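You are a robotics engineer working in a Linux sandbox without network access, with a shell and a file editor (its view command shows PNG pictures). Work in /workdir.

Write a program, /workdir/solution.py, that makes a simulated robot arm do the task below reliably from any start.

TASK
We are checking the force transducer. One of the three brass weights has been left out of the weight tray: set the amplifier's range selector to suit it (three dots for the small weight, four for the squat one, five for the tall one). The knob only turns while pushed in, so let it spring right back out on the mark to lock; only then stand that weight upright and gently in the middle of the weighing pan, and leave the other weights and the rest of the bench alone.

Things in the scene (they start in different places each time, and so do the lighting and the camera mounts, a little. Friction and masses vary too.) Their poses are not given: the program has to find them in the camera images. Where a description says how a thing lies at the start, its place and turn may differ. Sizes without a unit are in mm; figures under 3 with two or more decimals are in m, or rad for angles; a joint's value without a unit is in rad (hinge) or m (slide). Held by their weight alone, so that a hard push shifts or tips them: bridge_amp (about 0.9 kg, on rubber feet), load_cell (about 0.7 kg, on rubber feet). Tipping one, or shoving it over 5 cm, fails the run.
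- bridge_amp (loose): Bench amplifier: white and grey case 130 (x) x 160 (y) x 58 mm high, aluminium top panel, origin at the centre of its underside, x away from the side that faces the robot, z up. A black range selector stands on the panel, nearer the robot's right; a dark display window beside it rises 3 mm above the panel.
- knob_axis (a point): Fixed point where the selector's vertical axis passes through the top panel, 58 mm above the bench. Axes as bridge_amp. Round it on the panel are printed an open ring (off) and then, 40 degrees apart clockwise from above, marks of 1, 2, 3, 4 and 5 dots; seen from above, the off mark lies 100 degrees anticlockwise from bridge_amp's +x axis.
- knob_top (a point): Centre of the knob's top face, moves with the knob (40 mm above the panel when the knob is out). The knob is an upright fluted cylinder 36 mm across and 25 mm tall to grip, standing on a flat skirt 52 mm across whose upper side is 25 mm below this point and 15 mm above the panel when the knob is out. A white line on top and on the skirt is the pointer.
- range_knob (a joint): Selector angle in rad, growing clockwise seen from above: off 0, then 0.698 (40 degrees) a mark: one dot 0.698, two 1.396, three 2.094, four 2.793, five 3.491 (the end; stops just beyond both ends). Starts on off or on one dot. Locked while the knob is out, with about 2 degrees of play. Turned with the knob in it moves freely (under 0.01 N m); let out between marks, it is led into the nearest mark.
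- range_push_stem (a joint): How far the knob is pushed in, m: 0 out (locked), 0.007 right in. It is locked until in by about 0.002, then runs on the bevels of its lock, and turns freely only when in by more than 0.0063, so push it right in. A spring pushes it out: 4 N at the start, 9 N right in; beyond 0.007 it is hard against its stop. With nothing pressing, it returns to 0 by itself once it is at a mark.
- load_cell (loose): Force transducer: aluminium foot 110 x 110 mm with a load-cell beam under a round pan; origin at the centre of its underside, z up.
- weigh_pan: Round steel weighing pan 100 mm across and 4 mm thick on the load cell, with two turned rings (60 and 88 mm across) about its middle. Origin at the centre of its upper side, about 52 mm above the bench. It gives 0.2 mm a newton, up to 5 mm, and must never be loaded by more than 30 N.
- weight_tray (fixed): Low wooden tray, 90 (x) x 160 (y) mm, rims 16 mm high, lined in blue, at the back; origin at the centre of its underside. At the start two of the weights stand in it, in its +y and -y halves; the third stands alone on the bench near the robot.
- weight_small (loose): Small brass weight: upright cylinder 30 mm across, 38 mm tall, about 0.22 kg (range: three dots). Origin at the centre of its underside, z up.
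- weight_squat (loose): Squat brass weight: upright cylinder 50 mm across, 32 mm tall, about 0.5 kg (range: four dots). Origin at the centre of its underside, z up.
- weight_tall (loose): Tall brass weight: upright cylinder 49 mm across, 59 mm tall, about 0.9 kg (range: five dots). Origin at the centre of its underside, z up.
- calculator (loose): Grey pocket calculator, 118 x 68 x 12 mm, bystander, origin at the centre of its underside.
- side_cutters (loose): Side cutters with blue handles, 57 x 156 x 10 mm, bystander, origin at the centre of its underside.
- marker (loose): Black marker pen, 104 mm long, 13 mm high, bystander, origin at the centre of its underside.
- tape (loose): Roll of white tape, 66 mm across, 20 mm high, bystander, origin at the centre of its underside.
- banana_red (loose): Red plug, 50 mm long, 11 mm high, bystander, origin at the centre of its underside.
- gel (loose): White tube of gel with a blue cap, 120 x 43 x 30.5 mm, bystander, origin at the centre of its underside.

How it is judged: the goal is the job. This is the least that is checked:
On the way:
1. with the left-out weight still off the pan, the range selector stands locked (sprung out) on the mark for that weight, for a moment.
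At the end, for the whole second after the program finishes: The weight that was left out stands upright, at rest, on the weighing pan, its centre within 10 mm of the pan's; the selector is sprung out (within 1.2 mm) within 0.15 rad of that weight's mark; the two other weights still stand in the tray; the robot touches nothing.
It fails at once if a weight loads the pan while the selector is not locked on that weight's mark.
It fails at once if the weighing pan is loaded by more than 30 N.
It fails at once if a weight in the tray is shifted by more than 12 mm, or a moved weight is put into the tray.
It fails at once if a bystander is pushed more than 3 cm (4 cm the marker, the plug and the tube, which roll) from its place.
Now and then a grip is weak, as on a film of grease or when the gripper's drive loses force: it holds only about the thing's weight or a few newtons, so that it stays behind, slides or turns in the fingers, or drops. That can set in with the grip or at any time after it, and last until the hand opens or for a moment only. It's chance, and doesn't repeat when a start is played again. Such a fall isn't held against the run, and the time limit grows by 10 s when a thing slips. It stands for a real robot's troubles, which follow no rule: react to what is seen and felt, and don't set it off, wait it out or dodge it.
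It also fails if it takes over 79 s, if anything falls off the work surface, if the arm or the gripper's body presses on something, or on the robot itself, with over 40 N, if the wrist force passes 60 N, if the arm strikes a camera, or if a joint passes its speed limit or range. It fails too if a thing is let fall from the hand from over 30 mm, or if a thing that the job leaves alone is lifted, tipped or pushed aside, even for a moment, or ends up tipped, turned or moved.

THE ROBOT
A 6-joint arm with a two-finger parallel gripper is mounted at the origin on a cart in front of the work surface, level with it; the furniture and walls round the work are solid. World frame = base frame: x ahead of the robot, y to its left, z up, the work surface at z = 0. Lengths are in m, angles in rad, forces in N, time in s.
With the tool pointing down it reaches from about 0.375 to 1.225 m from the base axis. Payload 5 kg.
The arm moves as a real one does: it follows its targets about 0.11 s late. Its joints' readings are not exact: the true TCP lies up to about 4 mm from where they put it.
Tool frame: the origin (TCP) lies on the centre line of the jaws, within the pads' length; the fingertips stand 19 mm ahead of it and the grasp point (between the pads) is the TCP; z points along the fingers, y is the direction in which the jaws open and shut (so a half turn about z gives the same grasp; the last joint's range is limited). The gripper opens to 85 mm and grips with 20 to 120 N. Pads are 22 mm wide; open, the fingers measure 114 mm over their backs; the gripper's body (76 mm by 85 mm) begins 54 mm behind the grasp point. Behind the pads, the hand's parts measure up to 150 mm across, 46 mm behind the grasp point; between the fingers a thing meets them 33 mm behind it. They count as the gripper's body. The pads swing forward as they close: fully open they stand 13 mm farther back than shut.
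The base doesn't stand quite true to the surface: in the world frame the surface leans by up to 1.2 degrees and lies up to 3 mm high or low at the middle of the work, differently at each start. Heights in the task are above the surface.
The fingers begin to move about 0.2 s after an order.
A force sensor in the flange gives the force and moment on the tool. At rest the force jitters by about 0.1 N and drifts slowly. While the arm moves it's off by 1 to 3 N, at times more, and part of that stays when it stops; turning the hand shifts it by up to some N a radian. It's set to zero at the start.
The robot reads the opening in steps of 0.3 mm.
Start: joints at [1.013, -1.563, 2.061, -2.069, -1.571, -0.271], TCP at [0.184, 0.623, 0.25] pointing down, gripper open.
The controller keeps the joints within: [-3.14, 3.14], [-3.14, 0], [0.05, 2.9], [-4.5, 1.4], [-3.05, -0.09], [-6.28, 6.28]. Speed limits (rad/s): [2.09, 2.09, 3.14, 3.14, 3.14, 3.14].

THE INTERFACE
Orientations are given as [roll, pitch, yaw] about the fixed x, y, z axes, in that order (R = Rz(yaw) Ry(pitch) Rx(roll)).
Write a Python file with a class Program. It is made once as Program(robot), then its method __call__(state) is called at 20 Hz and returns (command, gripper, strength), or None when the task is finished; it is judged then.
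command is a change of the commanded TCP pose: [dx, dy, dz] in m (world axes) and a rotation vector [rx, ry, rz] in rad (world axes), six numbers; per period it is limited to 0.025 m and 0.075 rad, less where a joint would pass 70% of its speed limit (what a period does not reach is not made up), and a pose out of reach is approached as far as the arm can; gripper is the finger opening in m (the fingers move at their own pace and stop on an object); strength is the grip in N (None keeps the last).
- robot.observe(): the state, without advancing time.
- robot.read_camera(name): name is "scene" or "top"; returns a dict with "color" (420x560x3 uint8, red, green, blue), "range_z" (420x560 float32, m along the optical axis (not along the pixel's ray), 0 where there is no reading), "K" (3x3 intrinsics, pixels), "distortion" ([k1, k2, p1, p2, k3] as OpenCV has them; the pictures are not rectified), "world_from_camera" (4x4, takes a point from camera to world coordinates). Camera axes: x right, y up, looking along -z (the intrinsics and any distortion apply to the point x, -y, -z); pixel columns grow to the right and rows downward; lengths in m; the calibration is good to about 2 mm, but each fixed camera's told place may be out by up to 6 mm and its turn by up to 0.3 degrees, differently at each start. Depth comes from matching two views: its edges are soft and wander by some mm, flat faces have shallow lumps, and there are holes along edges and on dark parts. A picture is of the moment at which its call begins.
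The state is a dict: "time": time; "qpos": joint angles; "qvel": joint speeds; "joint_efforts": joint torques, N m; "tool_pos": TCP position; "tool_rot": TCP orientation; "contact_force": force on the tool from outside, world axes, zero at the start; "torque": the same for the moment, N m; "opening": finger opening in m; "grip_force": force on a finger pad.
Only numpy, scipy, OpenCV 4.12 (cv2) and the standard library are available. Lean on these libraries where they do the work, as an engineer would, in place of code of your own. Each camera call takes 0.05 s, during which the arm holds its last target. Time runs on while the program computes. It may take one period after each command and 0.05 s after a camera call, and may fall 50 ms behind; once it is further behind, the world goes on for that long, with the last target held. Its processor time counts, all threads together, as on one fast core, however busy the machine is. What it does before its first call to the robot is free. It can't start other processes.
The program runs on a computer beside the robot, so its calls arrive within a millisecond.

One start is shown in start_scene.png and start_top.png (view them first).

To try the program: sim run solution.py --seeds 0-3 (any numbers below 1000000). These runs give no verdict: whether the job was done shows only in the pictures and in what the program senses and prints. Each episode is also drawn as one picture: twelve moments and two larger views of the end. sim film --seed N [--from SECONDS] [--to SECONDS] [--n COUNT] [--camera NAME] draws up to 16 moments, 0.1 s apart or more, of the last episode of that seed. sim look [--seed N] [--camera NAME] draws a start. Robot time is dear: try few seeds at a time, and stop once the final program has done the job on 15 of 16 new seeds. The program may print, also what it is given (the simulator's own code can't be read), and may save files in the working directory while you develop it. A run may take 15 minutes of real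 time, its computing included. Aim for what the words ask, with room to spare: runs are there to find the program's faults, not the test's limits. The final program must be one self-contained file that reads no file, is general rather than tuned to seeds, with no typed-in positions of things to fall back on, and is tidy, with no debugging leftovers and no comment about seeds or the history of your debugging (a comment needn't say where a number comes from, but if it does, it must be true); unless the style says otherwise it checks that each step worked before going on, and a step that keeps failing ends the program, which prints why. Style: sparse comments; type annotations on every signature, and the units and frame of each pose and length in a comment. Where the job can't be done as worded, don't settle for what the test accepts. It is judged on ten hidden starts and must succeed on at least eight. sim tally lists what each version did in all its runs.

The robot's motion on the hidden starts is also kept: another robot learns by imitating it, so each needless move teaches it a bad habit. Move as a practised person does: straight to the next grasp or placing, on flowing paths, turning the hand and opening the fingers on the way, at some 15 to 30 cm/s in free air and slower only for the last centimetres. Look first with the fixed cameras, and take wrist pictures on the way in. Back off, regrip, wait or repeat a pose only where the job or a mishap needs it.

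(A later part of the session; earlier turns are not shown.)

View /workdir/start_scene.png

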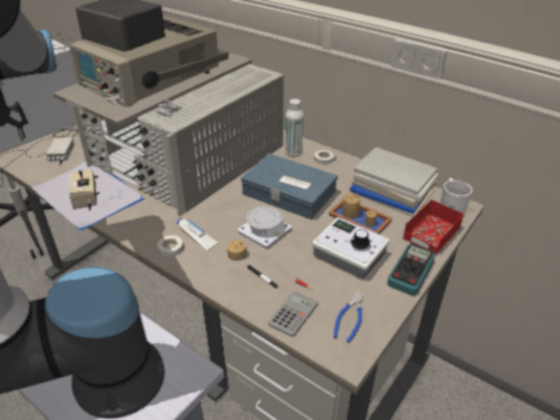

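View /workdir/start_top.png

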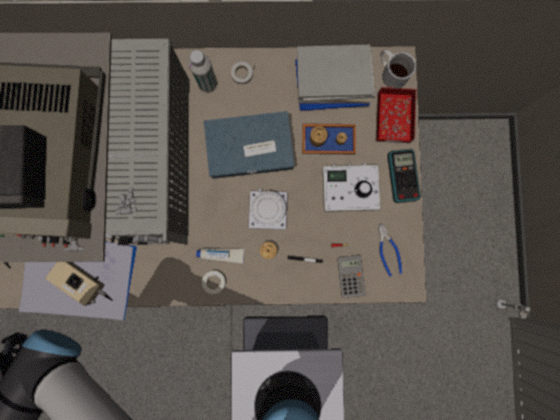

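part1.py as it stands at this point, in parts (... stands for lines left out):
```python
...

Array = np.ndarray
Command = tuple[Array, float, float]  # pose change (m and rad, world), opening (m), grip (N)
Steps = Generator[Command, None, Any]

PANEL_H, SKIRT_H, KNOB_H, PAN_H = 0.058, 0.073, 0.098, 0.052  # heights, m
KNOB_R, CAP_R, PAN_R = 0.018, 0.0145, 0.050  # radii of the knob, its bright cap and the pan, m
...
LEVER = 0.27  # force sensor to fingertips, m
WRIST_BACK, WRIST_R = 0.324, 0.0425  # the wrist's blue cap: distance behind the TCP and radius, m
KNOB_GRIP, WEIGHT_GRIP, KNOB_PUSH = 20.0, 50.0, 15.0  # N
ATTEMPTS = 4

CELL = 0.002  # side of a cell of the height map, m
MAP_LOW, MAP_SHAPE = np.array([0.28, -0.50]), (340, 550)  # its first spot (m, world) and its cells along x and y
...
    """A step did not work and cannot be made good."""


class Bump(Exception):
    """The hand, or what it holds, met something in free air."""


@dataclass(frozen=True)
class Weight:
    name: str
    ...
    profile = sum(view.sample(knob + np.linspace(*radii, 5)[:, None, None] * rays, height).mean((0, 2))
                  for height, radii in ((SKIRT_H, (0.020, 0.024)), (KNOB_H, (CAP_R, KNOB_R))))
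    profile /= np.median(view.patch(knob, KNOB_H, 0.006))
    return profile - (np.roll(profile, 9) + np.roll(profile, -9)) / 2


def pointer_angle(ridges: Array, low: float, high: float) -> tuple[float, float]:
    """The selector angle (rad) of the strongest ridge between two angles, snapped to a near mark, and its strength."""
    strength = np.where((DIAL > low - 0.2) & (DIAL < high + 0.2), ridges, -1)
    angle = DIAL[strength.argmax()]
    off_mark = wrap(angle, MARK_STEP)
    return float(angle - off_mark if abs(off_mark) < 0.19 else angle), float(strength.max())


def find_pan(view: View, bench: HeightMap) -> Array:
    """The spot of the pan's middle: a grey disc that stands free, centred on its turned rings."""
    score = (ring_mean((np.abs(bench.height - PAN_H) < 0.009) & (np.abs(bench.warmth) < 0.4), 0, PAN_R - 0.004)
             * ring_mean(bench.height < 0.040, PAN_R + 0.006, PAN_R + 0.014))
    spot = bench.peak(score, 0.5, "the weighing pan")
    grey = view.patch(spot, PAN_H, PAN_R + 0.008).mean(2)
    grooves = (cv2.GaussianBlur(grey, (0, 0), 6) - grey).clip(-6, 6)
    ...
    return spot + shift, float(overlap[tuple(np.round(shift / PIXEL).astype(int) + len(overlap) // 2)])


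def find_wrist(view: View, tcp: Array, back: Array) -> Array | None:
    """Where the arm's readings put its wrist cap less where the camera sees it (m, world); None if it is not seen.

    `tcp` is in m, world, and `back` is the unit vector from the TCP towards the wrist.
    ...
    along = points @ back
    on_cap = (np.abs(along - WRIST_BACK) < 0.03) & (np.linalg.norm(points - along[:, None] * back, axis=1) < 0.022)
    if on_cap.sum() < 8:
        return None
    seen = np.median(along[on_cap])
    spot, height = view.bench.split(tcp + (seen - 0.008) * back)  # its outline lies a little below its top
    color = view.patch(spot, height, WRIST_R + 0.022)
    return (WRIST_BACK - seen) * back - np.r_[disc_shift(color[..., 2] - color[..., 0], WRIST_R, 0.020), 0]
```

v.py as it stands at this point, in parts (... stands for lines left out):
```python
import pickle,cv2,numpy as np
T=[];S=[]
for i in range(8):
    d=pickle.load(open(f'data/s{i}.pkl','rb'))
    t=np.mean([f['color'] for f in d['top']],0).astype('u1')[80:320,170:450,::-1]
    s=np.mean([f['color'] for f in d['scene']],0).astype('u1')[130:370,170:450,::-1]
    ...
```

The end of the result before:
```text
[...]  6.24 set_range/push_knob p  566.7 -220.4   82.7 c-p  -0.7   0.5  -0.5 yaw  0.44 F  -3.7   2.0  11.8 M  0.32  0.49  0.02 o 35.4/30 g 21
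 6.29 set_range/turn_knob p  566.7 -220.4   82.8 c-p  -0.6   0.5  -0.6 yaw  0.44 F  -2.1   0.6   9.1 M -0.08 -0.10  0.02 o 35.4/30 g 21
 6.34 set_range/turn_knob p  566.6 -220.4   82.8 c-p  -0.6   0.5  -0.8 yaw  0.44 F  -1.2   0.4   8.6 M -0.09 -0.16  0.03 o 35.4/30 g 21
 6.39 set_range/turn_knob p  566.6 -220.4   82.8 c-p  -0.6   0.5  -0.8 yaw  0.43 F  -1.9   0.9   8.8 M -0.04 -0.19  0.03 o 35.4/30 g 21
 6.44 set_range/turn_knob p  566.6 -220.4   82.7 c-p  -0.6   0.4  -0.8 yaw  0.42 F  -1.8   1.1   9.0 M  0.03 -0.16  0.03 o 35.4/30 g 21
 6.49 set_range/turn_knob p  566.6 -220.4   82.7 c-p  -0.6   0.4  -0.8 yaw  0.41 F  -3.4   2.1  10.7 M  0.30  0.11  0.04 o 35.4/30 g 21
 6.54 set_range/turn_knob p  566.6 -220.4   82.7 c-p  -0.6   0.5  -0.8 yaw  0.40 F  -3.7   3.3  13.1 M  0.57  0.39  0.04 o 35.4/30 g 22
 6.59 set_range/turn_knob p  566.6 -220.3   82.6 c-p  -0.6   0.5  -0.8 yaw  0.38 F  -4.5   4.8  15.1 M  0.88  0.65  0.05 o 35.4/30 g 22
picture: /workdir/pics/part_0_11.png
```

View /workdir/pics/part_0_11.png

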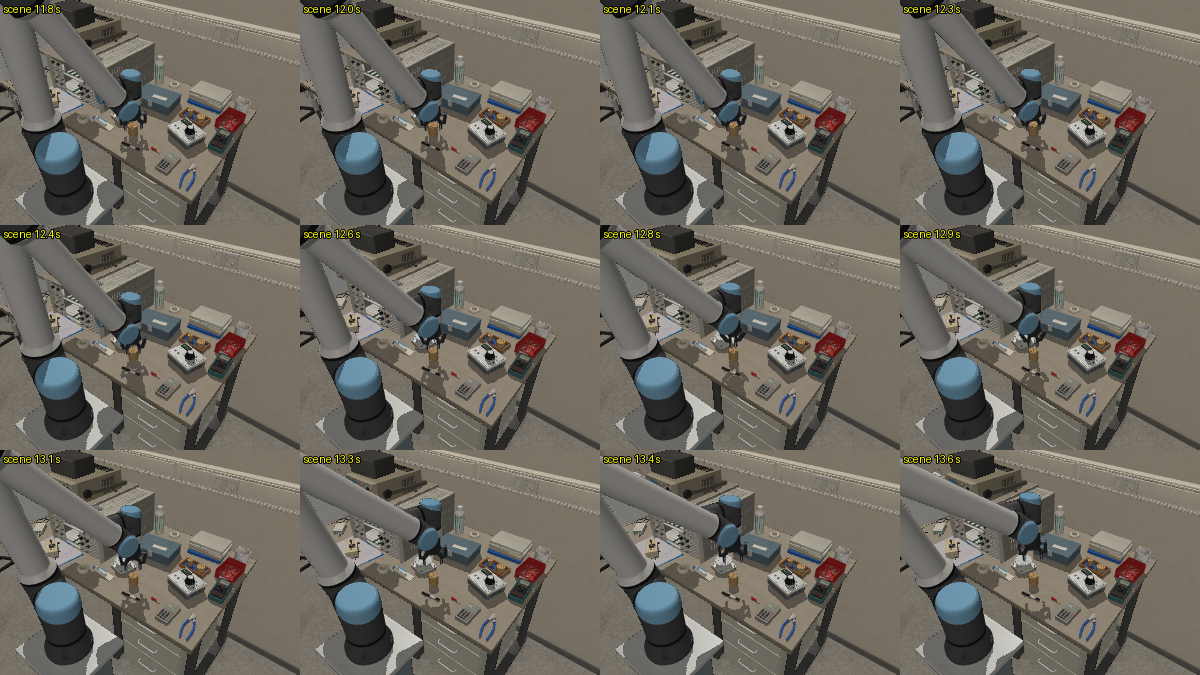

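```bash
cd /workdir; cat > t9.py <<'E'
from lg import *
from part1 import *
import itertools
ims=[]
for fn in sys.argv[1:]:
    L,F=load(fn);G=[(k,[f[2] for f in g]) for k,g in itertools.groupby(F,key=lambda f:(f[0],f[1]))]
    T=View(G[0][1]);B=HeightMap(T);k=find_knob(T,B);yaw=find_amplifier_yaw(T,B,k)
    V=View([g for (t,n),g in G[1:] if n=='top' and len(g)>1][0],T.bench);k1=centre_knob(V,k,.012)
    r0=pointer_ridges(T,k,yaw);r1=pointer_ridges(V,k1,yaw)
    pl=np.full((160,423,3),255,'u1')
    for mm in range(6): cv2.line(pl,(60+60*mm,0),(60+60*mm,160),(0,200,0))
    for x,cl in ((r0,(200,200,200)),(r1,(0,0,255))): cv2.polylines(pl,[np.c_[np.arange(len(DIAL))*3,110-x*250].astype('i4')],False,cl,2)
    ims.append(np.hstack([pl]+[(v.patch(kk,KNOB_H,.04)[:160,:160][::-1,::-1,::-1]*1.2).clip(0,255).astype('u1') for v,kk in((T,k),(V,k1))]))
if len(ims)%2: ims.append(ims[0]*0)
cv2.imwrite('t.png',np.vstack([np.hstack(ims[i:i+2]) for i in range(0,len(ims),2)]))
E
python3 t9.py $(grep -o '/workdir/data/r.*pkl' out.txt) data/r221148_1753.pkl data/r221149_1754.pkl data/r221148_1756.pkl
```

View /workdir/t.png

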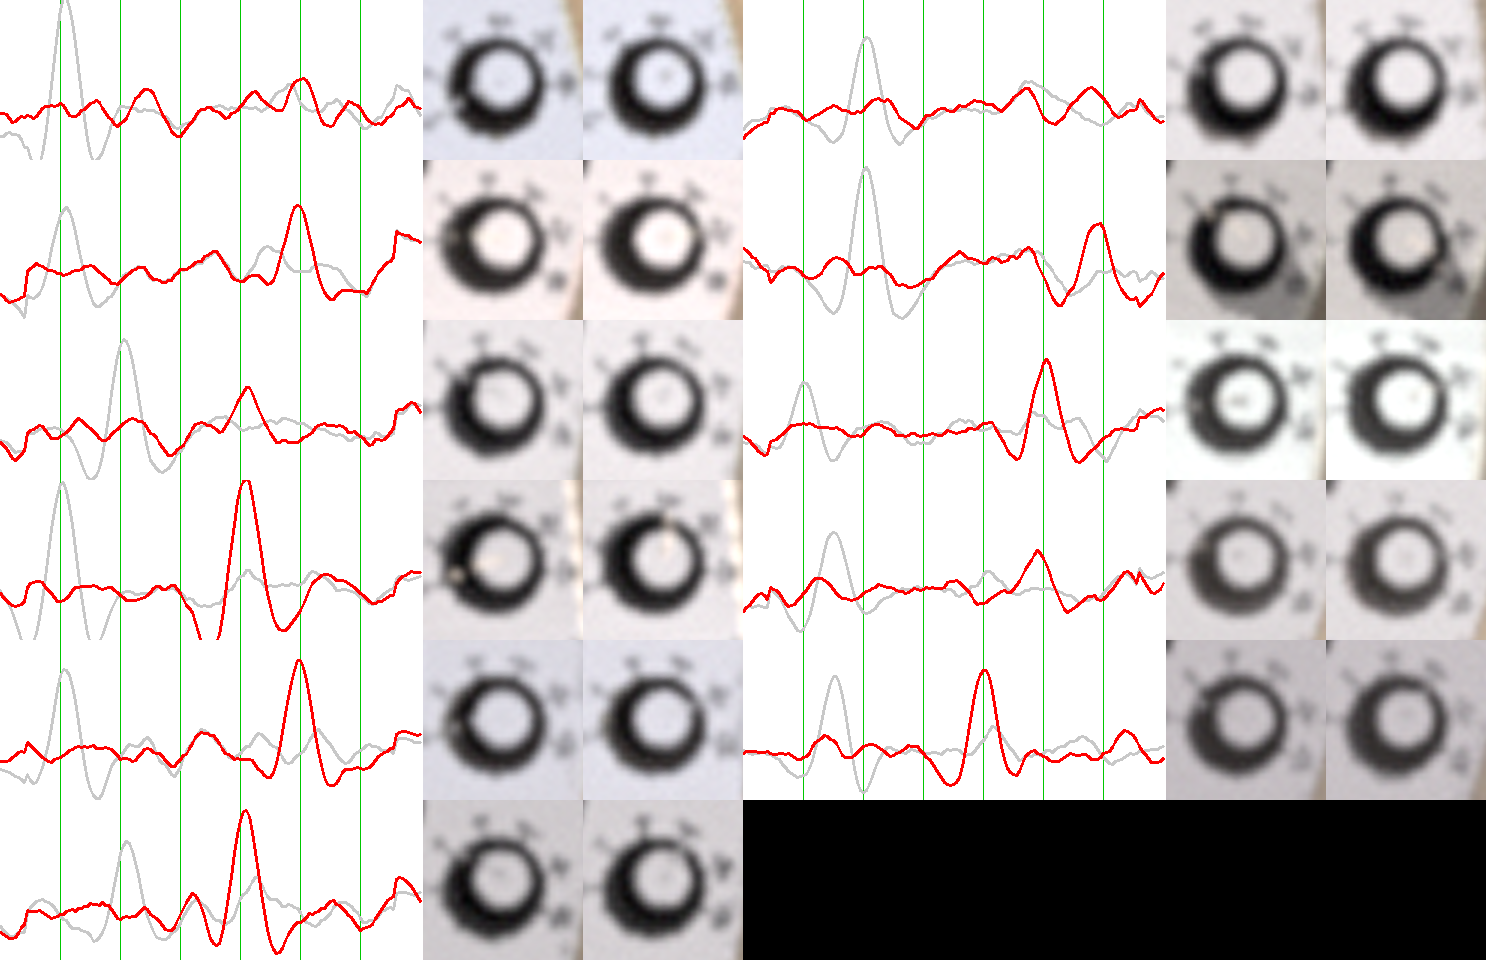

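```bash
cd /workdir; python3 - <<'E'
s=open('part1.py').read()
def rep(a,b):
    global s
    assert a in s,a
    s=s.replace(a,b)
rep('''class Bump(Exception):
    """The hand, or what it holds, met something in free air."""


''','')
rep("(seen - 0.008) * back)  # its outline lies a little below its top","(seen - 0.018) * back)  # the cap's outline lies below its top")
rep('''    score = (ring_mean((np.abs(bench.height - PAN_H) < 0.009) & (np.abs(bench.warmth) < 0.4), 0, PAN_R - 0.004)
             * ring_mean(bench.height < 0.040, PAN_R + 0.006, PAN_R + 0.014))
''','''    steel = (np.abs(bench.height - PAN_H) < 0.009) & (np.abs(bench.warmth) < 0.4)
    loaded = (bench.height > PAN_H) & (bench.warmth > 0.1)
    score = ring_mean(steel | loaded, 0, PAN_R - 0.004) * ring_mean(bench.height < 0.040, PAN_R + 0.006, PAN_R + 0.014)
''')
rep('''    return profile - (np.roll(profile, 9) + np.roll(profile, -9)) / 2
''','''    padded = np.pad(profile, 9, "edge")
    return profile - (padded[:-18] + padded[18:]) / 2
''')
a=s.index("def pointer_angle");b=s.index("def find_pan")
s=s[:a]+'''def pointer_angle(ridges: Array, low: float, high: float) -> tuple[float, float]:
    """The selector angle (rad) of the strongest ridge between two angles, and its strength.

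    An angle near a mark is that mark's; the knob can also stand perched midway between two.
    """
    strength = np.where((DIAL > low - 0.2) & (DIAL < high + 0.2), ridges, -1)
    angle = DIAL[strength.argmax()]
    off_mark = wrap(angle, MARK_STEP)
    return float(angle - off_mark if abs(off_mark) < 0.19 else angle), float(strength.max())


'''+s[b:]
rep('''Steps = Generator[Command, None, Any]
''','''Steps = Generator[Command, None, None]
Check = Generator[Command, None, bool]
Pose = tuple[Array, Rotation]  # of the TCP: m, world
''')
open('part1.py','w').write(s)

s=open('part2.py').read()
s=s[:s.index("class Program")]+'''class Program:
    pos: Array  # ordered TCP position, m, world
    rot: Rotation  # ordered TCP orientation, world
    yaw: float  # its turn about the bench's normal, rad, world
    bench: Plane  # as the top camera places it; spots are in its terms unless said otherwise
    scene_bench: Plane  # as the scene camera places it
    scene_shift: Array  # a spot by the scene camera less the same by the top camera, m, world
    scene_bearing: float  # of the scene camera's line of sight to the weight, rad, world
    up: Array  # the bench's normal, world
    map: HeightMap
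    obstacles: tuple[Array, Array]  # spots and heights, m
    knob: Array  # spot
    pan: Array  # spot
    amplifier_yaw: float  # rad, world
    selector: float  # rad, clockwise from off
    bare_ridges: Array  # the knob's look without its pointer
    weight: Weight
    weight_spot: Array
    weight_base: float  # height of what it stands on, m

    def __init__(self, robot: Any) -> None:
        self.robot = robot
        self.steps = self.run()
        self.state: dict[str, Any] = {}
        self.opening, self.grip = 0.085, KNOB_GRIP  # as ordered: m, N
        self.shift = np.zeros(3)  # a point by the arm's readings less the same by the top camera, m, world

    def __call__(self, state: dict[str, Any]) -> Command | None:
        self.state = state
        try:
            return next(self.steps, None)
        except Failure as reason:
            print(f"Stopped: {reason}.")
            return None

    def run(self) -> Steps:
        self.pos, self.rot = self.state["tool_pos"].copy(), Rotation.from_euler("xyz", self.state["tool_rot"])
        self.yaw = float(self.state["tool_rot"][2])
        self.survey()
        print(f"The {self.weight.name} weight is out; the selector stands at {np.degrees(self.selector):.0f} degrees.")
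        for _ in range(ATTEMPTS):
            yield from self.set_range()
            yield from self.reach_weight()
            if self.selector_is_set():
                break
            print(f"The selector stands at {np.degrees(self.selector):.0f} degrees, off its mark.")
        else:
            raise Failure("the selector does not go to its mark")
        for attempt in range(ATTEMPTS):
            if attempt:
                yield from self.reach_weight()
            yield from self.move_weight()
            yield from self.let_go()
            yield from self.find_weight_again()
            miss = np.linalg.norm(self.weight_spot - self.pan)
            if miss < CENTRED:
                print(f"Done: the weight stands {miss * 1000:.0f} mm from the middle of the pan.")
                return
            print(f"The weight stands {miss * 1000:.0f} mm from the middle of the pan and must be taken again.")
        raise Failure("the weight does not get to the middle of the pan")

    # Sensing

    def look(self, camera: str, count: int, bench: Plane | None = None) -> View:
        return View([self.robot.read_camera(camera) for _ in range(count)], bench)

    def wrench(self) -> Array:
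        """Force on the fingertips (N, world) and moment about z (N m).

        The sideways force comes from the moments, which unlike the force readings hardly drift as the hand turns.
        """
        mx, my, mz = self.state["torque"]
        return np.array([-my / LEVER, mx / LEVER, self.state["contact_force"][2], mz])

    def fingertips(self, tcp: Array, opening: float) -> tuple[Array, float]:
        """Spot and height of the fingertips for a TCP (m, world) and an opening (m)."""
        spot, height = self.bench.split(tcp - self.shift)
        return spot, height - tip_reach(opening)

    def survey(self) -> None:
        top, scene = self.look("top", 4), self.look("scene", 1)
        self.bench, self.scene_bench, self.map = top.bench, scene.bench, HeightMap(top)
        self.up = (top.bench.normal + scene.bench.normal) / 2
        self.obstacles = self.map.obstacles(self.pos)
        self.knob = find_knob(top, self.map)
        self.amplifier_yaw = find_amplifier_yaw(top, self.map, self.knob)
        ridges = pointer_ridges(top, self.knob, self.amplifier_yaw)
        self.selector, _ = pointer_angle(ridges, 0, MARK_STEP)
        self.bare_ridges = np.where(np.abs(DIAL - self.selector) > 0.55, ridges, 0)
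        brass = find_brass(self.map)
        self.weight = identify(self.map, brass)
        self.locate_pan_and_weight(top, brass)
        self.scene_shift = fit_standing(scene, self.weight_spot, self.weight, 0, 0.025)[0] - self.weight_spot
        self.scene_bearing = float(np.arctan2(*(self.weight_spot - scene.origin[:2])[::-1]))

    def locate_pan_and_weight(self, top: View, brass: Array) -> None:
        """`brass` marks the weight's cells in the height map."""
        self.pan = find_pan(top, self.map)
        spot = self.map.spots[brass].mean(0)
        self.weight_base = PAN_H if np.linalg.norm(spot - self.pan) < PAN_R else 0.0
        self.weight_spot, overlap = fit_standing(top, spot, self.weight, self.weight_base, 0.008)
        height = np.percentile(self.map.height[brass], 75) - self.weight_base
        if overlap < 0.75 or abs(height - self.weight.height) > 0.012:
            raise Failure("the weight is not standing upright")

    def selector_is_set(self) -> bool:
        """Read the pointer. It is faint on the far side, so only a clear sighting overrules what the hand turned."""
        top = self.look("top", 2, self.bench)
        knob = centre_knob(top, self.knob, 0.012)
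        ridges = pointer_ridges(top, knob, self.amplifier_yaw) - self.bare_ridges
        turned_to = self.selector - wrap(self.selector, MARK_STEP)
        seen, strength = pointer_angle(ridges, 0, 5 * MARK_STEP)
        print("DBG pointer", np.degrees([self.selector, DIAL[ridges.argmax()]]), strength, "amp", (knob - self.knob) * 1e3)
        clear = strength > max(0.15, 2 * pointer_angle(ridges, turned_to, turned_to)[1])
        self.knob, self.selector = knob, seen if clear else turned_to
        return abs(self.selector - self.weight.dots * MARK_STEP) < 0.01

    def find_weight_again(self) -> Steps:
        """Find the weight under the hand with the scene camera or, failing that, draw aside for the top camera."""
        spot, _ = self.fingertips(self.pos, self.opening)
        on_pan = np.linalg.norm(spot - self.pan) < CENTRED
        if on_pan or np.linalg.norm(spot - self.weight_spot) < 0.015:
            base = PAN_H if on_pan else self.weight_base
            scene = self.look("scene", 2, self.scene_bench)
            found, overlap = fit_standing(scene, spot + self.scene_shift, self.weight, base, 0.015)
            found -= self.scene_shift
            print("DBG scene", (found - spot) * 1e3, overlap)
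            if overlap > 0.45 and np.linalg.norm(found - (self.pan if on_pan else self.weight_spot)) < CENTRED:
                self.weight_spot, self.weight_base = found, base
                return
        aside = self.tcp_over(0.40 * self.knob / np.linalg.norm(self.knob), 0.13, self.opening)
        yield from self.fly(self.poses(self.route(aside, TIP_REACH, 0, 0, 0.05), self.yaw))
        yield from self.wait(0.15)
        top = self.look("top", 3, self.bench)
        self.map = HeightMap(top)
        self.locate_pan_and_weight(top, find_brass(self.map))

    # Planning

    def tcp_over(self, spot: Array, height: float, opening: float) -> Array:
        """The TCP (m, world) that puts the fingertips at a height over a spot, at an opening in m."""
        return self.bench.point(spot, height + tip_reach(opening)) + self.shift

    def pointing_down(self, yaw: float) -> Rotation:
        """Hand orientation (world) square to the bench; the jaws close across the bearing `yaw` (rad, world)."""
        return Rotation.from_rotvec(np.cross([0, 0, 1], self.up)) * Rotation.from_euler("xyz", [np.pi, 0, yaw])

    def grasp_yaw(self) -> float:
        """The hand yaw (rad, world) with most room beside the weight; the scene camera should see between the jaws."""
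        turns = np.radians(np.arange(-90, 90, 10))
        yaws = self.scene_bearing + turns
        sides = self.weight.radius + np.linspace(0.010, 0.034, 10)
        footprint = np.stack(np.meshgrid(np.linspace(-0.018, 0.018, 10), np.r_[sides, -sides]), -1).reshape(-1, 2)
        spots = self.weight_spot + footprint @ np.stack([heading(yaws), heading(yaws + np.pi / 2)], axis=1)
        crowding = (self.map.heights_at(spots) - self.weight_base - 0.004).clip(0).mean(1)
        return float(yaws[np.argmin(crowding + 1e-4 * np.abs(turns))])

    def headroom(self, points: Array, hang: float) -> Array:
        """Spare height (m) of the hand at TCP points (m, world), its lowest point being `hang` (m) below the TCP."""
        spots, heights = self.bench.split(points - self.shift)
        gaps = spatial.distance.cdist(spots, self.obstacles[0])
        under_fingers = ((gaps < 0.050) * self.obstacles[1]).max(1) + hang
        under_body = ((gaps < 0.095) * self.obstacles[1]).max(1) - 0.035
        return heights - np.maximum(under_fingers, under_body) - 0.010

    def route(self, goal: Array, hang: float, rise: float, fall: float, bow: float) -> Array:
        """An arc (m, world) to `goal` that clears the bench's things; `hang` is as for headroom.

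        It leaves and arrives vertically for at least `rise` and `fall` (m), and arches by the share `bow` of its span.
        """
        spare = self.headroom(np.array([self.pos, goal]), hang)
        first, last = self.pos + self.up * max(rise, -spare[0]), goal + self.up * max(fall, -spare[1])
        arch = bow * np.linalg.norm((last - first)[:2])
        t = np.linspace(0, 1, 80)[:, None]
        for extra in np.arange(0, 0.3, 0.01):
            crest = min(first[2], last[2]) + arch + extra
            leave, arrive = (end + self.up * max(crest - end[2], arch / 2) for end in (first, last))
            if not rise and spare[0] > 0.02:
                leave = first + 0.3 * (last - first) * [1, 1, 0] + self.up * extra
            arc = (1 - t) ** 3 * first + 3 * t * (1 - t) * ((1 - t) * leave + t * arrive) + t ** 3 * last
            if self.headroom(arc[::2], hang).min() > -0.003:
                return np.vstack([np.linspace(self.pos, first, 12), arc, np.linspace(last, goal, 12)])
        raise Failure("there is no clear way for the hand")

    def poses(self, path: Array, yaw: float, speed: float = 0.3, end_speed: float = 0.0) -> list[Pose]:
        """One pose a period along a path (m, world; speeds in m/s), turning to `yaw` (rad, world) on the way."""
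        turn = (self.pointing_down(yaw) * self.rot.inv()).as_rotvec()
        points = paced(path, speed, 0.7, end_speed)
        while np.linalg.norm(turn) > 0.032 * len(points):
            speed *= 0.85
            points = paced(path, speed, 0.7, end_speed)
        shares = ease((np.linspace(0, 1, len(points)) - 0.1) / 0.7)
        self.yaw = yaw
        return list(zip(points, Rotation.from_rotvec(shares[:, None] * turn) * self.rot))

    # Moving

    def step(self, pos: Array | None = None, rot: Rotation | None = None) -> Steps:
        """Order a pose (m, world) for one period."""
        pos, rot = self.pos if pos is None else pos, self.rot if rot is None else rot
        change = np.r_[pos - self.pos, (rot * self.rot.inv()).as_rotvec()]
        self.pos, self.rot = pos, rot
        yield change, self.opening, self.grip

    def wait(self, seconds: float) -> Steps:
        for _ in range(round(seconds / DT)):
            yield from self.step()

    def fly(self, poses: list[Pose]) -> Steps:
        """Follow poses through free air."""
        zero = self.wrench()
        for pos, rot in poses:
            if np.linalg.norm((self.wrench() - zero)[:3]) > 25:
                yield from self.step(self.state["tool_pos"] + self.up * 0.002)
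                raise Failure("the hand met something in its way")
            yield from self.step(pos, rot)

    def give_way(self, felt: Array, push: float | None = None) -> Array:
        """A small move (m, world) that eases the sideways part of a wrench and, if given, holds a push in N."""
        move = np.r_[felt[:2], 0] * 1.3e-5
        return move if push is None else move + self.up * np.clip((felt[2] - push) * 1e-5, -2e-4, 2e-4)

    # The selector

    def set_range(self) -> Steps:
        """Turn the selector to the weight's mark and let it spring out; the hand ends turned for the weight."""
        angle = self.weight.dots * MARK_STEP - self.selector
        yield from self.reach_knob(self.yaw + wrap(self.grasp_yaw() + angle - self.yaw, np.pi))
        zero = yield from self.straddle_knob()
        if (yield from self.push_knob(zero)):
            yield from self.turn_knob(angle, zero)
        self.opening = KNOB_WIDTH + 0.008
        yield from self.wait(0.15)
        start = self.state["tool_pos"]
        for rise in np.linspace(0, STROKE, 6):
            yield from self.step(start + self.up * rise)

    def reach_knob(self, yaw: float) -> Steps:
        """Bring the fingers down round the knob at a yaw (rad, world), matching camera to arm on the way in."""
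        goal = self.tcp_over(self.knob, SKIRT_H + 0.012, KNOB_WIDTH)
        poses = self.poses(self.route(goal, TIP_REACH, 0, 0.045, 0.16), yaw, end_speed=0.02)
        near = next(i for i, (pos, _) in enumerate(poses) if np.linalg.norm(pos - goal) < 0.045)
        yield from self.fly(poses[:near // 2])
        self.opening, self.grip = KNOB_WIDTH + 0.022, KNOB_GRIP
        yield from self.fly(poses[near // 2:near])
        back = Rotation.from_euler("xyz", self.state["tool_rot"]).apply([0, 0, -1])
        change = find_wrist(self.look("top", 1, self.bench), self.state["tool_pos"], back) - self.shift
        self.shift = self.shift + change
        print("DBG wrist shift", self.shift * 1e3)
        yield from self.fly([(pos + change * ease(i / 4), rot) for i, (pos, rot) in enumerate(poses[near:], 1)])

    def straddle_knob(self) -> Generator[Command, None, Array]:
        """Narrow the fingers to the knob while sinking towards its skirt, and centre on it if one touches first.

        Returns the wrench of the free hand.
        """
        jaw, free = self.rot.apply([0, 1, 0]), []
        touched, aside = False, 0.0  # `aside`: m still to go along the jaws
        for tick in range(30):
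            self.opening = max(self.opening - max(0.001, 0.2 * (self.opening - KNOB_WIDTH)), KNOB_WIDTH + 0.002)
            if tick < 6:
                free.append(self.wrench())
            zero = np.median(free[-3:], axis=0)
            side = (self.wrench() - zero)[:2] @ jaw[:2]
            if abs(side) > 1.2 and tick >= 6 and not touched:
                touched, aside = True, np.sign(side) * (self.state["opening"] - KNOB_WIDTH) / 2
            if self.state["opening"] < KNOB_WIDTH + 0.003 and not aside:
                break
            move = np.clip(aside, -0.002, 0.002)
            aside -= move
            sink = np.clip(self.fingertips(self.pos, KNOB_WIDTH)[1] - SKIRT_H - 0.001, 0, 0.015 * DT)
            yield from self.step(self.pos + jaw * move - self.up * sink)
        return zero

    def push_knob(self, zero: Array) -> Check:
        """Push the knob right in with the fingertips on its skirt and grip it; `zero` is the free hand's wrench."""
        bottom, bearing = SKIRT_H - STROKE, 0  # the tips' height with the knob in (m); periods spent on the skirt
        while (felt := self.wrench() - zero)[2] < 11.5:
            tips, ordered = (self.fingertips(tcp, KNOB_WIDTH)[1] for tcp in (self.state["tool_pos"], self.pos))
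            if ordered < SKIRT_H - STROKE - 0.009:
                return False
            if felt[2] > 3:
                bottom, bearing = max(bottom, tips - STROKE + 0.0005), bearing + 1
            if bearing > 2:
                self.opening = max(self.opening - 0.0006, 0.030)
            speed = 0.018 if ordered > bottom + 0.002 and felt[2] < 7.5 else 0.007
            yield from self.step(self.pos - self.up * speed * DT + 2 * self.give_way(felt))
        yield from self.step(self.pos + self.up * 0.0008)
        for tick in range(20):
            if tick > 2 and self.state["opening"] < KNOB_WIDTH + 0.0003:
                break
            self.opening = max(self.opening - 0.0006, 0.030)
            yield from self.step(self.pos + self.give_way(self.wrench() - zero, KNOB_PUSH))
        self.opening = 0.030
        tips = self.fingertips(self.state["tool_pos"], KNOB_WIDTH)[1]
        return tips < SKIRT_H + 0.002 and abs(self.state["opening"] - KNOB_WIDTH) < 0.003

    def turn_knob(self, angle: float, zero: Array) -> Steps:
        """Turn the knob clockwise by `angle` (rad) unless it resists; `zero` is the free hand's wrench.

        The TCP follows the circle that the knob leads it on, whose centre then refines the camera's match to the arm.
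        """
        start, start_yaw, moment = self.pos, self.yaw, self.wrench()[3]
        trim = np.zeros(3)  # m, world
        headings, places = [], []  # of the hand, as complex numbers; places in m, world
        for turned in np.r_[paced(np.linspace([0], [angle], 60), 1.3, 2.5)[:, 0], angle, angle]:
            headings.append(np.exp(1j * self.state["tool_rot"][2]))
            places.append(complex(*self.state["tool_pos"][:2]))
            spread = np.array(headings) - np.mean(headings)
            crank = np.vdot(spread, places) / (np.vdot(spread, spread) + 0.012)  # knob's axis to TCP at yaw 0, m
            if abs(self.wrench()[3] - moment) > 0.25:
                self.yaw += wrap(self.state["tool_rot"][2] - self.yaw)
                yield from self.step(None, self.pointing_down(self.yaw))
                break
            moment += 0.15 * (self.wrench()[3] - moment)
            trim += self.give_way(self.wrench() - zero, KNOB_PUSH)
            self.yaw = start_yaw - turned
            swing = crank * (np.exp(1j * self.yaw) - np.exp(1j * start_yaw))
            yield from self.step(start + trim + [swing.real, swing.imag, 0], self.pointing_down(self.yaw))
        self.selector += start_yaw - self.yaw
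        axis = np.mean(places) - crank * np.mean(headings)
        error = [axis.real, axis.imag, self.state["tool_pos"][2]] - self.tcp_over(self.knob, SKIRT_H - STROKE, KNOB_WIDTH)
        print("DBG touch - wrist", error * 1e3, "crank", crank * 1e3)
        if abs(start_yaw - self.yaw) > 1.0 and np.linalg.norm(error) < 0.009:
            self.shift = self.shift + error

    # The weight

    def reach_weight(self) -> Steps:
        weight = self.weight
        goal = self.tcp_over(self.weight_spot, self.weight_base + weight.hold, weight.width)
        path = self.route(goal, TIP_REACH, 0, weight.height - weight.hold + 0.010, 0.15)
        if np.linalg.norm((goal - self.pos)[:2]) < 0.020:
            path = np.linspace(self.pos, goal, 30)
            path[:, :2] = self.pos[:2] + ease(np.linspace(0, 3, 30))[:, None] * (goal - self.pos)[:2]
        poses = self.poses(path, self.yaw + wrap(self.grasp_yaw() - self.yaw, np.pi))
        yield from self.fly(poses[:4])
        self.opening = weight.width + 0.022
        yield from self.fly(poses[4:])

    def holding(self) -> bool:
        return abs(self.state["opening"] - self.weight.width) < 0.006

    def move_weight(self) -> Steps:
        """Grip the weight and stand it on the pan, or back where it was if it works loose on the way."""
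        weight = self.weight
        self.opening, self.grip = weight.width - 0.012, WEIGHT_GRIP
        yield from self.wait(0.15)
        empty, pick = self.wrench(), self.pos
        for _ in range(12):
            if self.state["grip_force"] > 0.6 * WEIGHT_GRIP or self.state["opening"] < weight.width - 0.0005:
                break
            yield from self.step()
        if not self.holding():
            return
        if (yield from self.carry(empty)):
            yield from self.set_down(PAN_H, empty, 0.020)
            return
        print("The weight slipped.")
        yield from self.wait(0.1)
        if self.holding():
            above = pick + self.up * max((self.pos - pick) @ self.up, 0.002)
            if np.linalg.norm(above - self.pos) > 0.003:
                yield from self.fly(self.poses(np.linspace(self.pos, above, 30), self.yaw, 0.15))
            yield from self.set_down(self.weight_base, empty, 0.010)

    def carry(self, empty: Array) -> Check:
        """Carry the weight to just above the pan's middle; `empty` is the wrench without it.

        False if it drops, slides to the pads' tips (which narrows the opening) or catches on the way.
        """
        weight, gripped = self.weight, 0.0
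        goal = self.tcp_over(self.pan, PAN_H + weight.hold + 0.015, weight.width)
        gap = np.linalg.norm(self.weight_spot - self.pan) - PAN_R - weight.radius
        rise = 0.015 if self.weight_base else max(0.030, PAN_H + 0.010 - gap / 2)
        path = self.route(goal, weight.hold + tip_reach(weight.width), rise, 0.003, 0.10)
        for tick, (pos, rot) in enumerate(self.poses(path, self.yaw, 0.22, 0.02)):
            gripped = self.state["opening"] if tick <= 3 else gripped
            over_pan = np.linalg.norm(self.fingertips(self.state["tool_pos"], weight.width)[0] - self.pan) < PAN_R
            caught = tick > 3 and np.linalg.norm((self.wrench() - empty)[:2]) > 6
            if not self.holding() or not over_pan and (caught or self.state["opening"] < gripped - 0.001):
                return False
            yield from self.step(pos, rot)
        return True

    def set_down(self, base: float, empty: Array, speed: float) -> Steps:
        """Lower the weight at `speed` (m/s) until the surface at height `base` bears it, or it is gone.

        `empty` is the wrench without it.
        """
        weight, early, felt_for = self.weight, [], 0
        while self.holding():
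            if len(early) < 7:
                early.append(self.wrench()[2])
            borne = self.wrench()[2] - min(np.median(early[-4:]), empty[2] - weight.load + 4)
            gap = self.fingertips(self.state["tool_pos"], weight.width)[1] - weight.hold - base  # were it not to slide
            felt_for = felt_for + 1 if borne > max(0.8 * weight.load, 2.5) else 0
            if felt_for:
                yield from self.step(self.pos + self.up * (0.03 * speed if felt_for == 1 else 0))
                if gap < 0.002 or felt_for > 2:
                    print("DBG touchdown gap", gap * 1e3, borne)
                    return
            elif gap < -0.004:
                return
            else:
                yield from self.step(self.pos - self.up * DT * (speed if gap > 0.005 and borne < 2 else 0.008))

    def let_go(self) -> Steps:
        """Open the fingers and lift them clear of the weight."""
        self.opening = self.weight.width + 0.022
        yield from self.wait(0.25)
        spot, tips = self.fingertips(self.pos, self.opening)
        base = PAN_H if np.linalg.norm(spot - self.pan) < PAN_R + 0.030 else 0.0
        rise = base + self.weight.height + 0.025 - tips
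        if rise > 0.005:
            yield from self.fly(self.poses(np.linspace(self.pos, self.pos + self.up * rise, 30), self.yaw))
        yield from self.wait(0.1)
'''
rep("return 0.019 - 0.013","return TIP_REACH - 0.013")
open('part2.py','w').write(s)
s=open('part1.py').read()
rep("ATTEMPTS = 4\n","CENTRED = 0.007  # farthest from the pan's middle that the weight is left, m\nATTEMPTS = 4\n")
rep("LEVER = ","TIP_REACH = 0.019  # TCP to the shut fingertips, m\nLEVER = ")
rep('''    dots: int
''','''    dots: int

    @property
    def width(self) -> float:
        return 2 * self.radius

    @property
    def hold(self) -> float:
        """How far (m) above its underside the fingertips grip it."""
        return max(0.007, self.height - 0.040)
''')
rep('''back: Array) -> Array | None:
    """Where the arm's readings put its wrist cap less where the camera sees it (m, world); None if it is not seen.''','''back: Array) -> Array:
    """Where the arm's readings put its wrist cap less where the camera sees it (m, world).''')
rep('''        return None
    seen''','''        raise Failure("the top camera does not see the wrist")
    seen''')
open('part1.py','w').write(s)
E
cat > audit.py <<'E'


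_Core=Program
class Program(_Core):
    def run(self):
        yield from _Core.run(self)
        print('AUDIT t',self.state['time'])
        pan0=self.pan
        aside = self.tcp_over(0.40 * self.knob / np.linalg.norm(self.knob), 0.13, self.opening)
        yield from self.fly(self.poses(self.route(aside, TIP_REACH, 0, 0, 0.05), self.yaw))
        yield from self.wait(0.15)
        top = self.look("top", 3, self.bench); self.map = HeightMap(top)
        self.locate_pan_and_weight(top, find_brass(self.map))
        print('AUDIT weight-pan',(self.weight_spot-pan0)*1e3,'pan moved',(self.pan-pan0)*1e3)
        yield from self.step()
E
cat part1.py part2.py > solution.py
cat > t10.py <<'E'
from solution import *
import pickle,time
np.set_printoptions(precision=1,suppress=True)
ims=[]
for i in range(32):
    d=pickle.load(open(f'data/s{i}.pkl','rb'))
    class Rb:
        n=0
        def read_camera(s,c): s.n+=1; return d[c][s.n%4]
    P=Program(Rb());t=time.process_time();import io,contextlib
    with contextlib.redirect_stdout(io.StringIO()) as o: out=P(d['state'])
    t=time.process_time()-t
    T=View(d['top']);S=View(d['scene'][:1]);y=P.grasp_yaw()
    goal=P.tcp_over(P.knob,SKIRT_H+.012,KNOB_WIDTH);path=P.route(goal,TIP_REACH,0,.045,.16)
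    print(i,o.getvalue().strip(),round(t,2),round(fit_standing(T,P.weight_spot,P.weight,0,.008)[1],2),round(fit_standing(S,P.weight_spot,P.weight,0,.025)[1],2),P.scene_shift*1e3,round(np.degrees(y-P.scene_bearing)),path[:,2].max().round(3))
    im=cv2.resize(T.patch(P.weight_spot,.015,.08),(240,240)).clip(0,255).astype('u1')
    for sg in(1,-1):
        r=P.weight.radius;q=np.array([[-.011,r+.011],[.011,r+.011],[.011,r+.026],[-.011,r+.026]])*sg@np.array([heading(y),heading(y+np.pi/2)])
        cv2.polylines(im,[(120+q[:,::-1]/.08*120).astype('i4')],True,(255,0,0))
    ims.append(im[::-1,::-1,::-1])
cv2.imwrite('t.png',np.vstack([np.hstack(ims[i:i+8]) for i in range(0,32,8)]))
E
python3 t10.py
```

View /workdir/t.png

```text
0 The small weight is out; the selector stands at 40 degrees. 0.52 0.91 0.78 [-3.5  0. ] 0 0.254
1 The tall weight is out; the selector stands at 40 degrees. 0.51 0.92 0.91 [ 7.5 -7.5] 0 0.256
2 The squat weight is out; the selector stands at 0 degrees. 0.49 0.92 0.91 [-4.  9.] 0 0.256
3 The small weight is out; the selector stands at 40 degrees. 0.49 0.92 0.81 [2.5 8. ] 0 0.257
4 The tall weight is out; the selector stands at 40 degrees. 0.52 0.95 0.84 [0.5 0. ] 0 0.255
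5 The squat weight is out; the selector stands at 0 degrees. 0.62 0.96 0.85 [3. 3.] 0 0.255
6 The small weight is out; the selector stands at 20 degrees. 0.59 0.91 0.83 [2. 6.] 0 0.26
7 The small weight is out; the selector stands at 40 degrees. 0.54 0.92 0.72 [-4.  1.] 0 0.256
8 The squat weight is out; the selector stands at 0 degrees. 0.55 0.94 0.86 [8.  1.5] 0 0.257
9 The tall weight is out; the selector stands at 40 degrees. 0.52 0.94 0.88 [-10.    0.5] 0 0.257
10 The squat weight is out; the selector stands at 0 degrees. 0.51 0.95 0.88 [5.5 2.5] 0 0.257
11 The tall weight is out; the selector stands at 40 degrees. 0.51 0.94 0.92 [3.5 2.5] -20 0.257
12 The small weight is out; the selector stands at 40 degrees. 0.54 0.92 0.79 [-0.5 -8.5] 0 0.257
13 The squat weight is out; the selector stands at 0 degrees. 0.53 0.95 0.89 [-4.  -1.5] -10 0.256
14 The small weight is out; the selector stands at 0 degrees. 0.53 0.93 0.8 [5.  4.5] 0 0.257
15 The squat weight is out; the selector stands at 20 degrees. 0.57 0.95 0.85 [ 2.5 -6.5] 0 0.254
16 The small weight is out; the selector stands at 40 degrees. 0.52 0.91 0.83 [10.5 11. ] 0 0.26
17 The small weight is out; the selector stands at 40 degrees. 0.56 0.92 0.82 [ 3. -3.] -40 0.254
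18 The squat weight is out; the selector stands at 0 degrees. 0.55 0.95 0.84 [ 1. -8.] 0 0.256
19 The squat weight is out; the selector stands at 40 degrees. 0.53 0.95 0.88 [-9.5 -3. ] 0 0.254
20 The squat weight is out; the selector stands at 40 degrees. 0.5 0.93 0.92 [5. 3.] 0 0.258
21 The small weight is out; the selector stands at 40 degrees. 0.49 0.92 0.82 [-6.  -8.5] 40 0.26
22 The tall weight is out; the selector stands at 40 degrees. 0.5 0.91 0.81 [-1.   4.5] 0 0.258
23 The squat weight is out; the selector stands at 40 degrees. 0.49 0.93 0.89 [-1.5  4.5] 0 0.259
24 The tall weight is out; the selector stands at 40 degrees. 0.5 0.94 0.85 [ 3.5 -4.5] 0 0.253
25 The tall weight is out; the selector stands at 40 degrees. 0.5 0.92 0.92 [6. 0.] 0 0.257
26 The small weight is out; the selector stands at 24 degrees. 0.49 0.92 0.84 [2.5 5.5] 0 0.255
27 The tall weight is out; the selector stands at 40 degrees. 0.5 0.93 0.88 [-1.   6.5] 0 0.256
28 The tall weight is out; the selector stands at 40 degrees. 0.5 0.94 0.84 [2.5 1.5] 0 0.257
29 The tall weight is out; the selector stands at 40 degrees. 0.5 0.93 0.91 [11.5 -4. ] -10 0.257
30 The squat weight is out; the selector stands at 0 degrees. 0.53 0.93 0.92 [10.  4.] 0 0.253
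31 The small weight is out; the selector stands at 0 degrees. 0.52 0.91 0.6 [-7.5  1. ] 0 0.255
```

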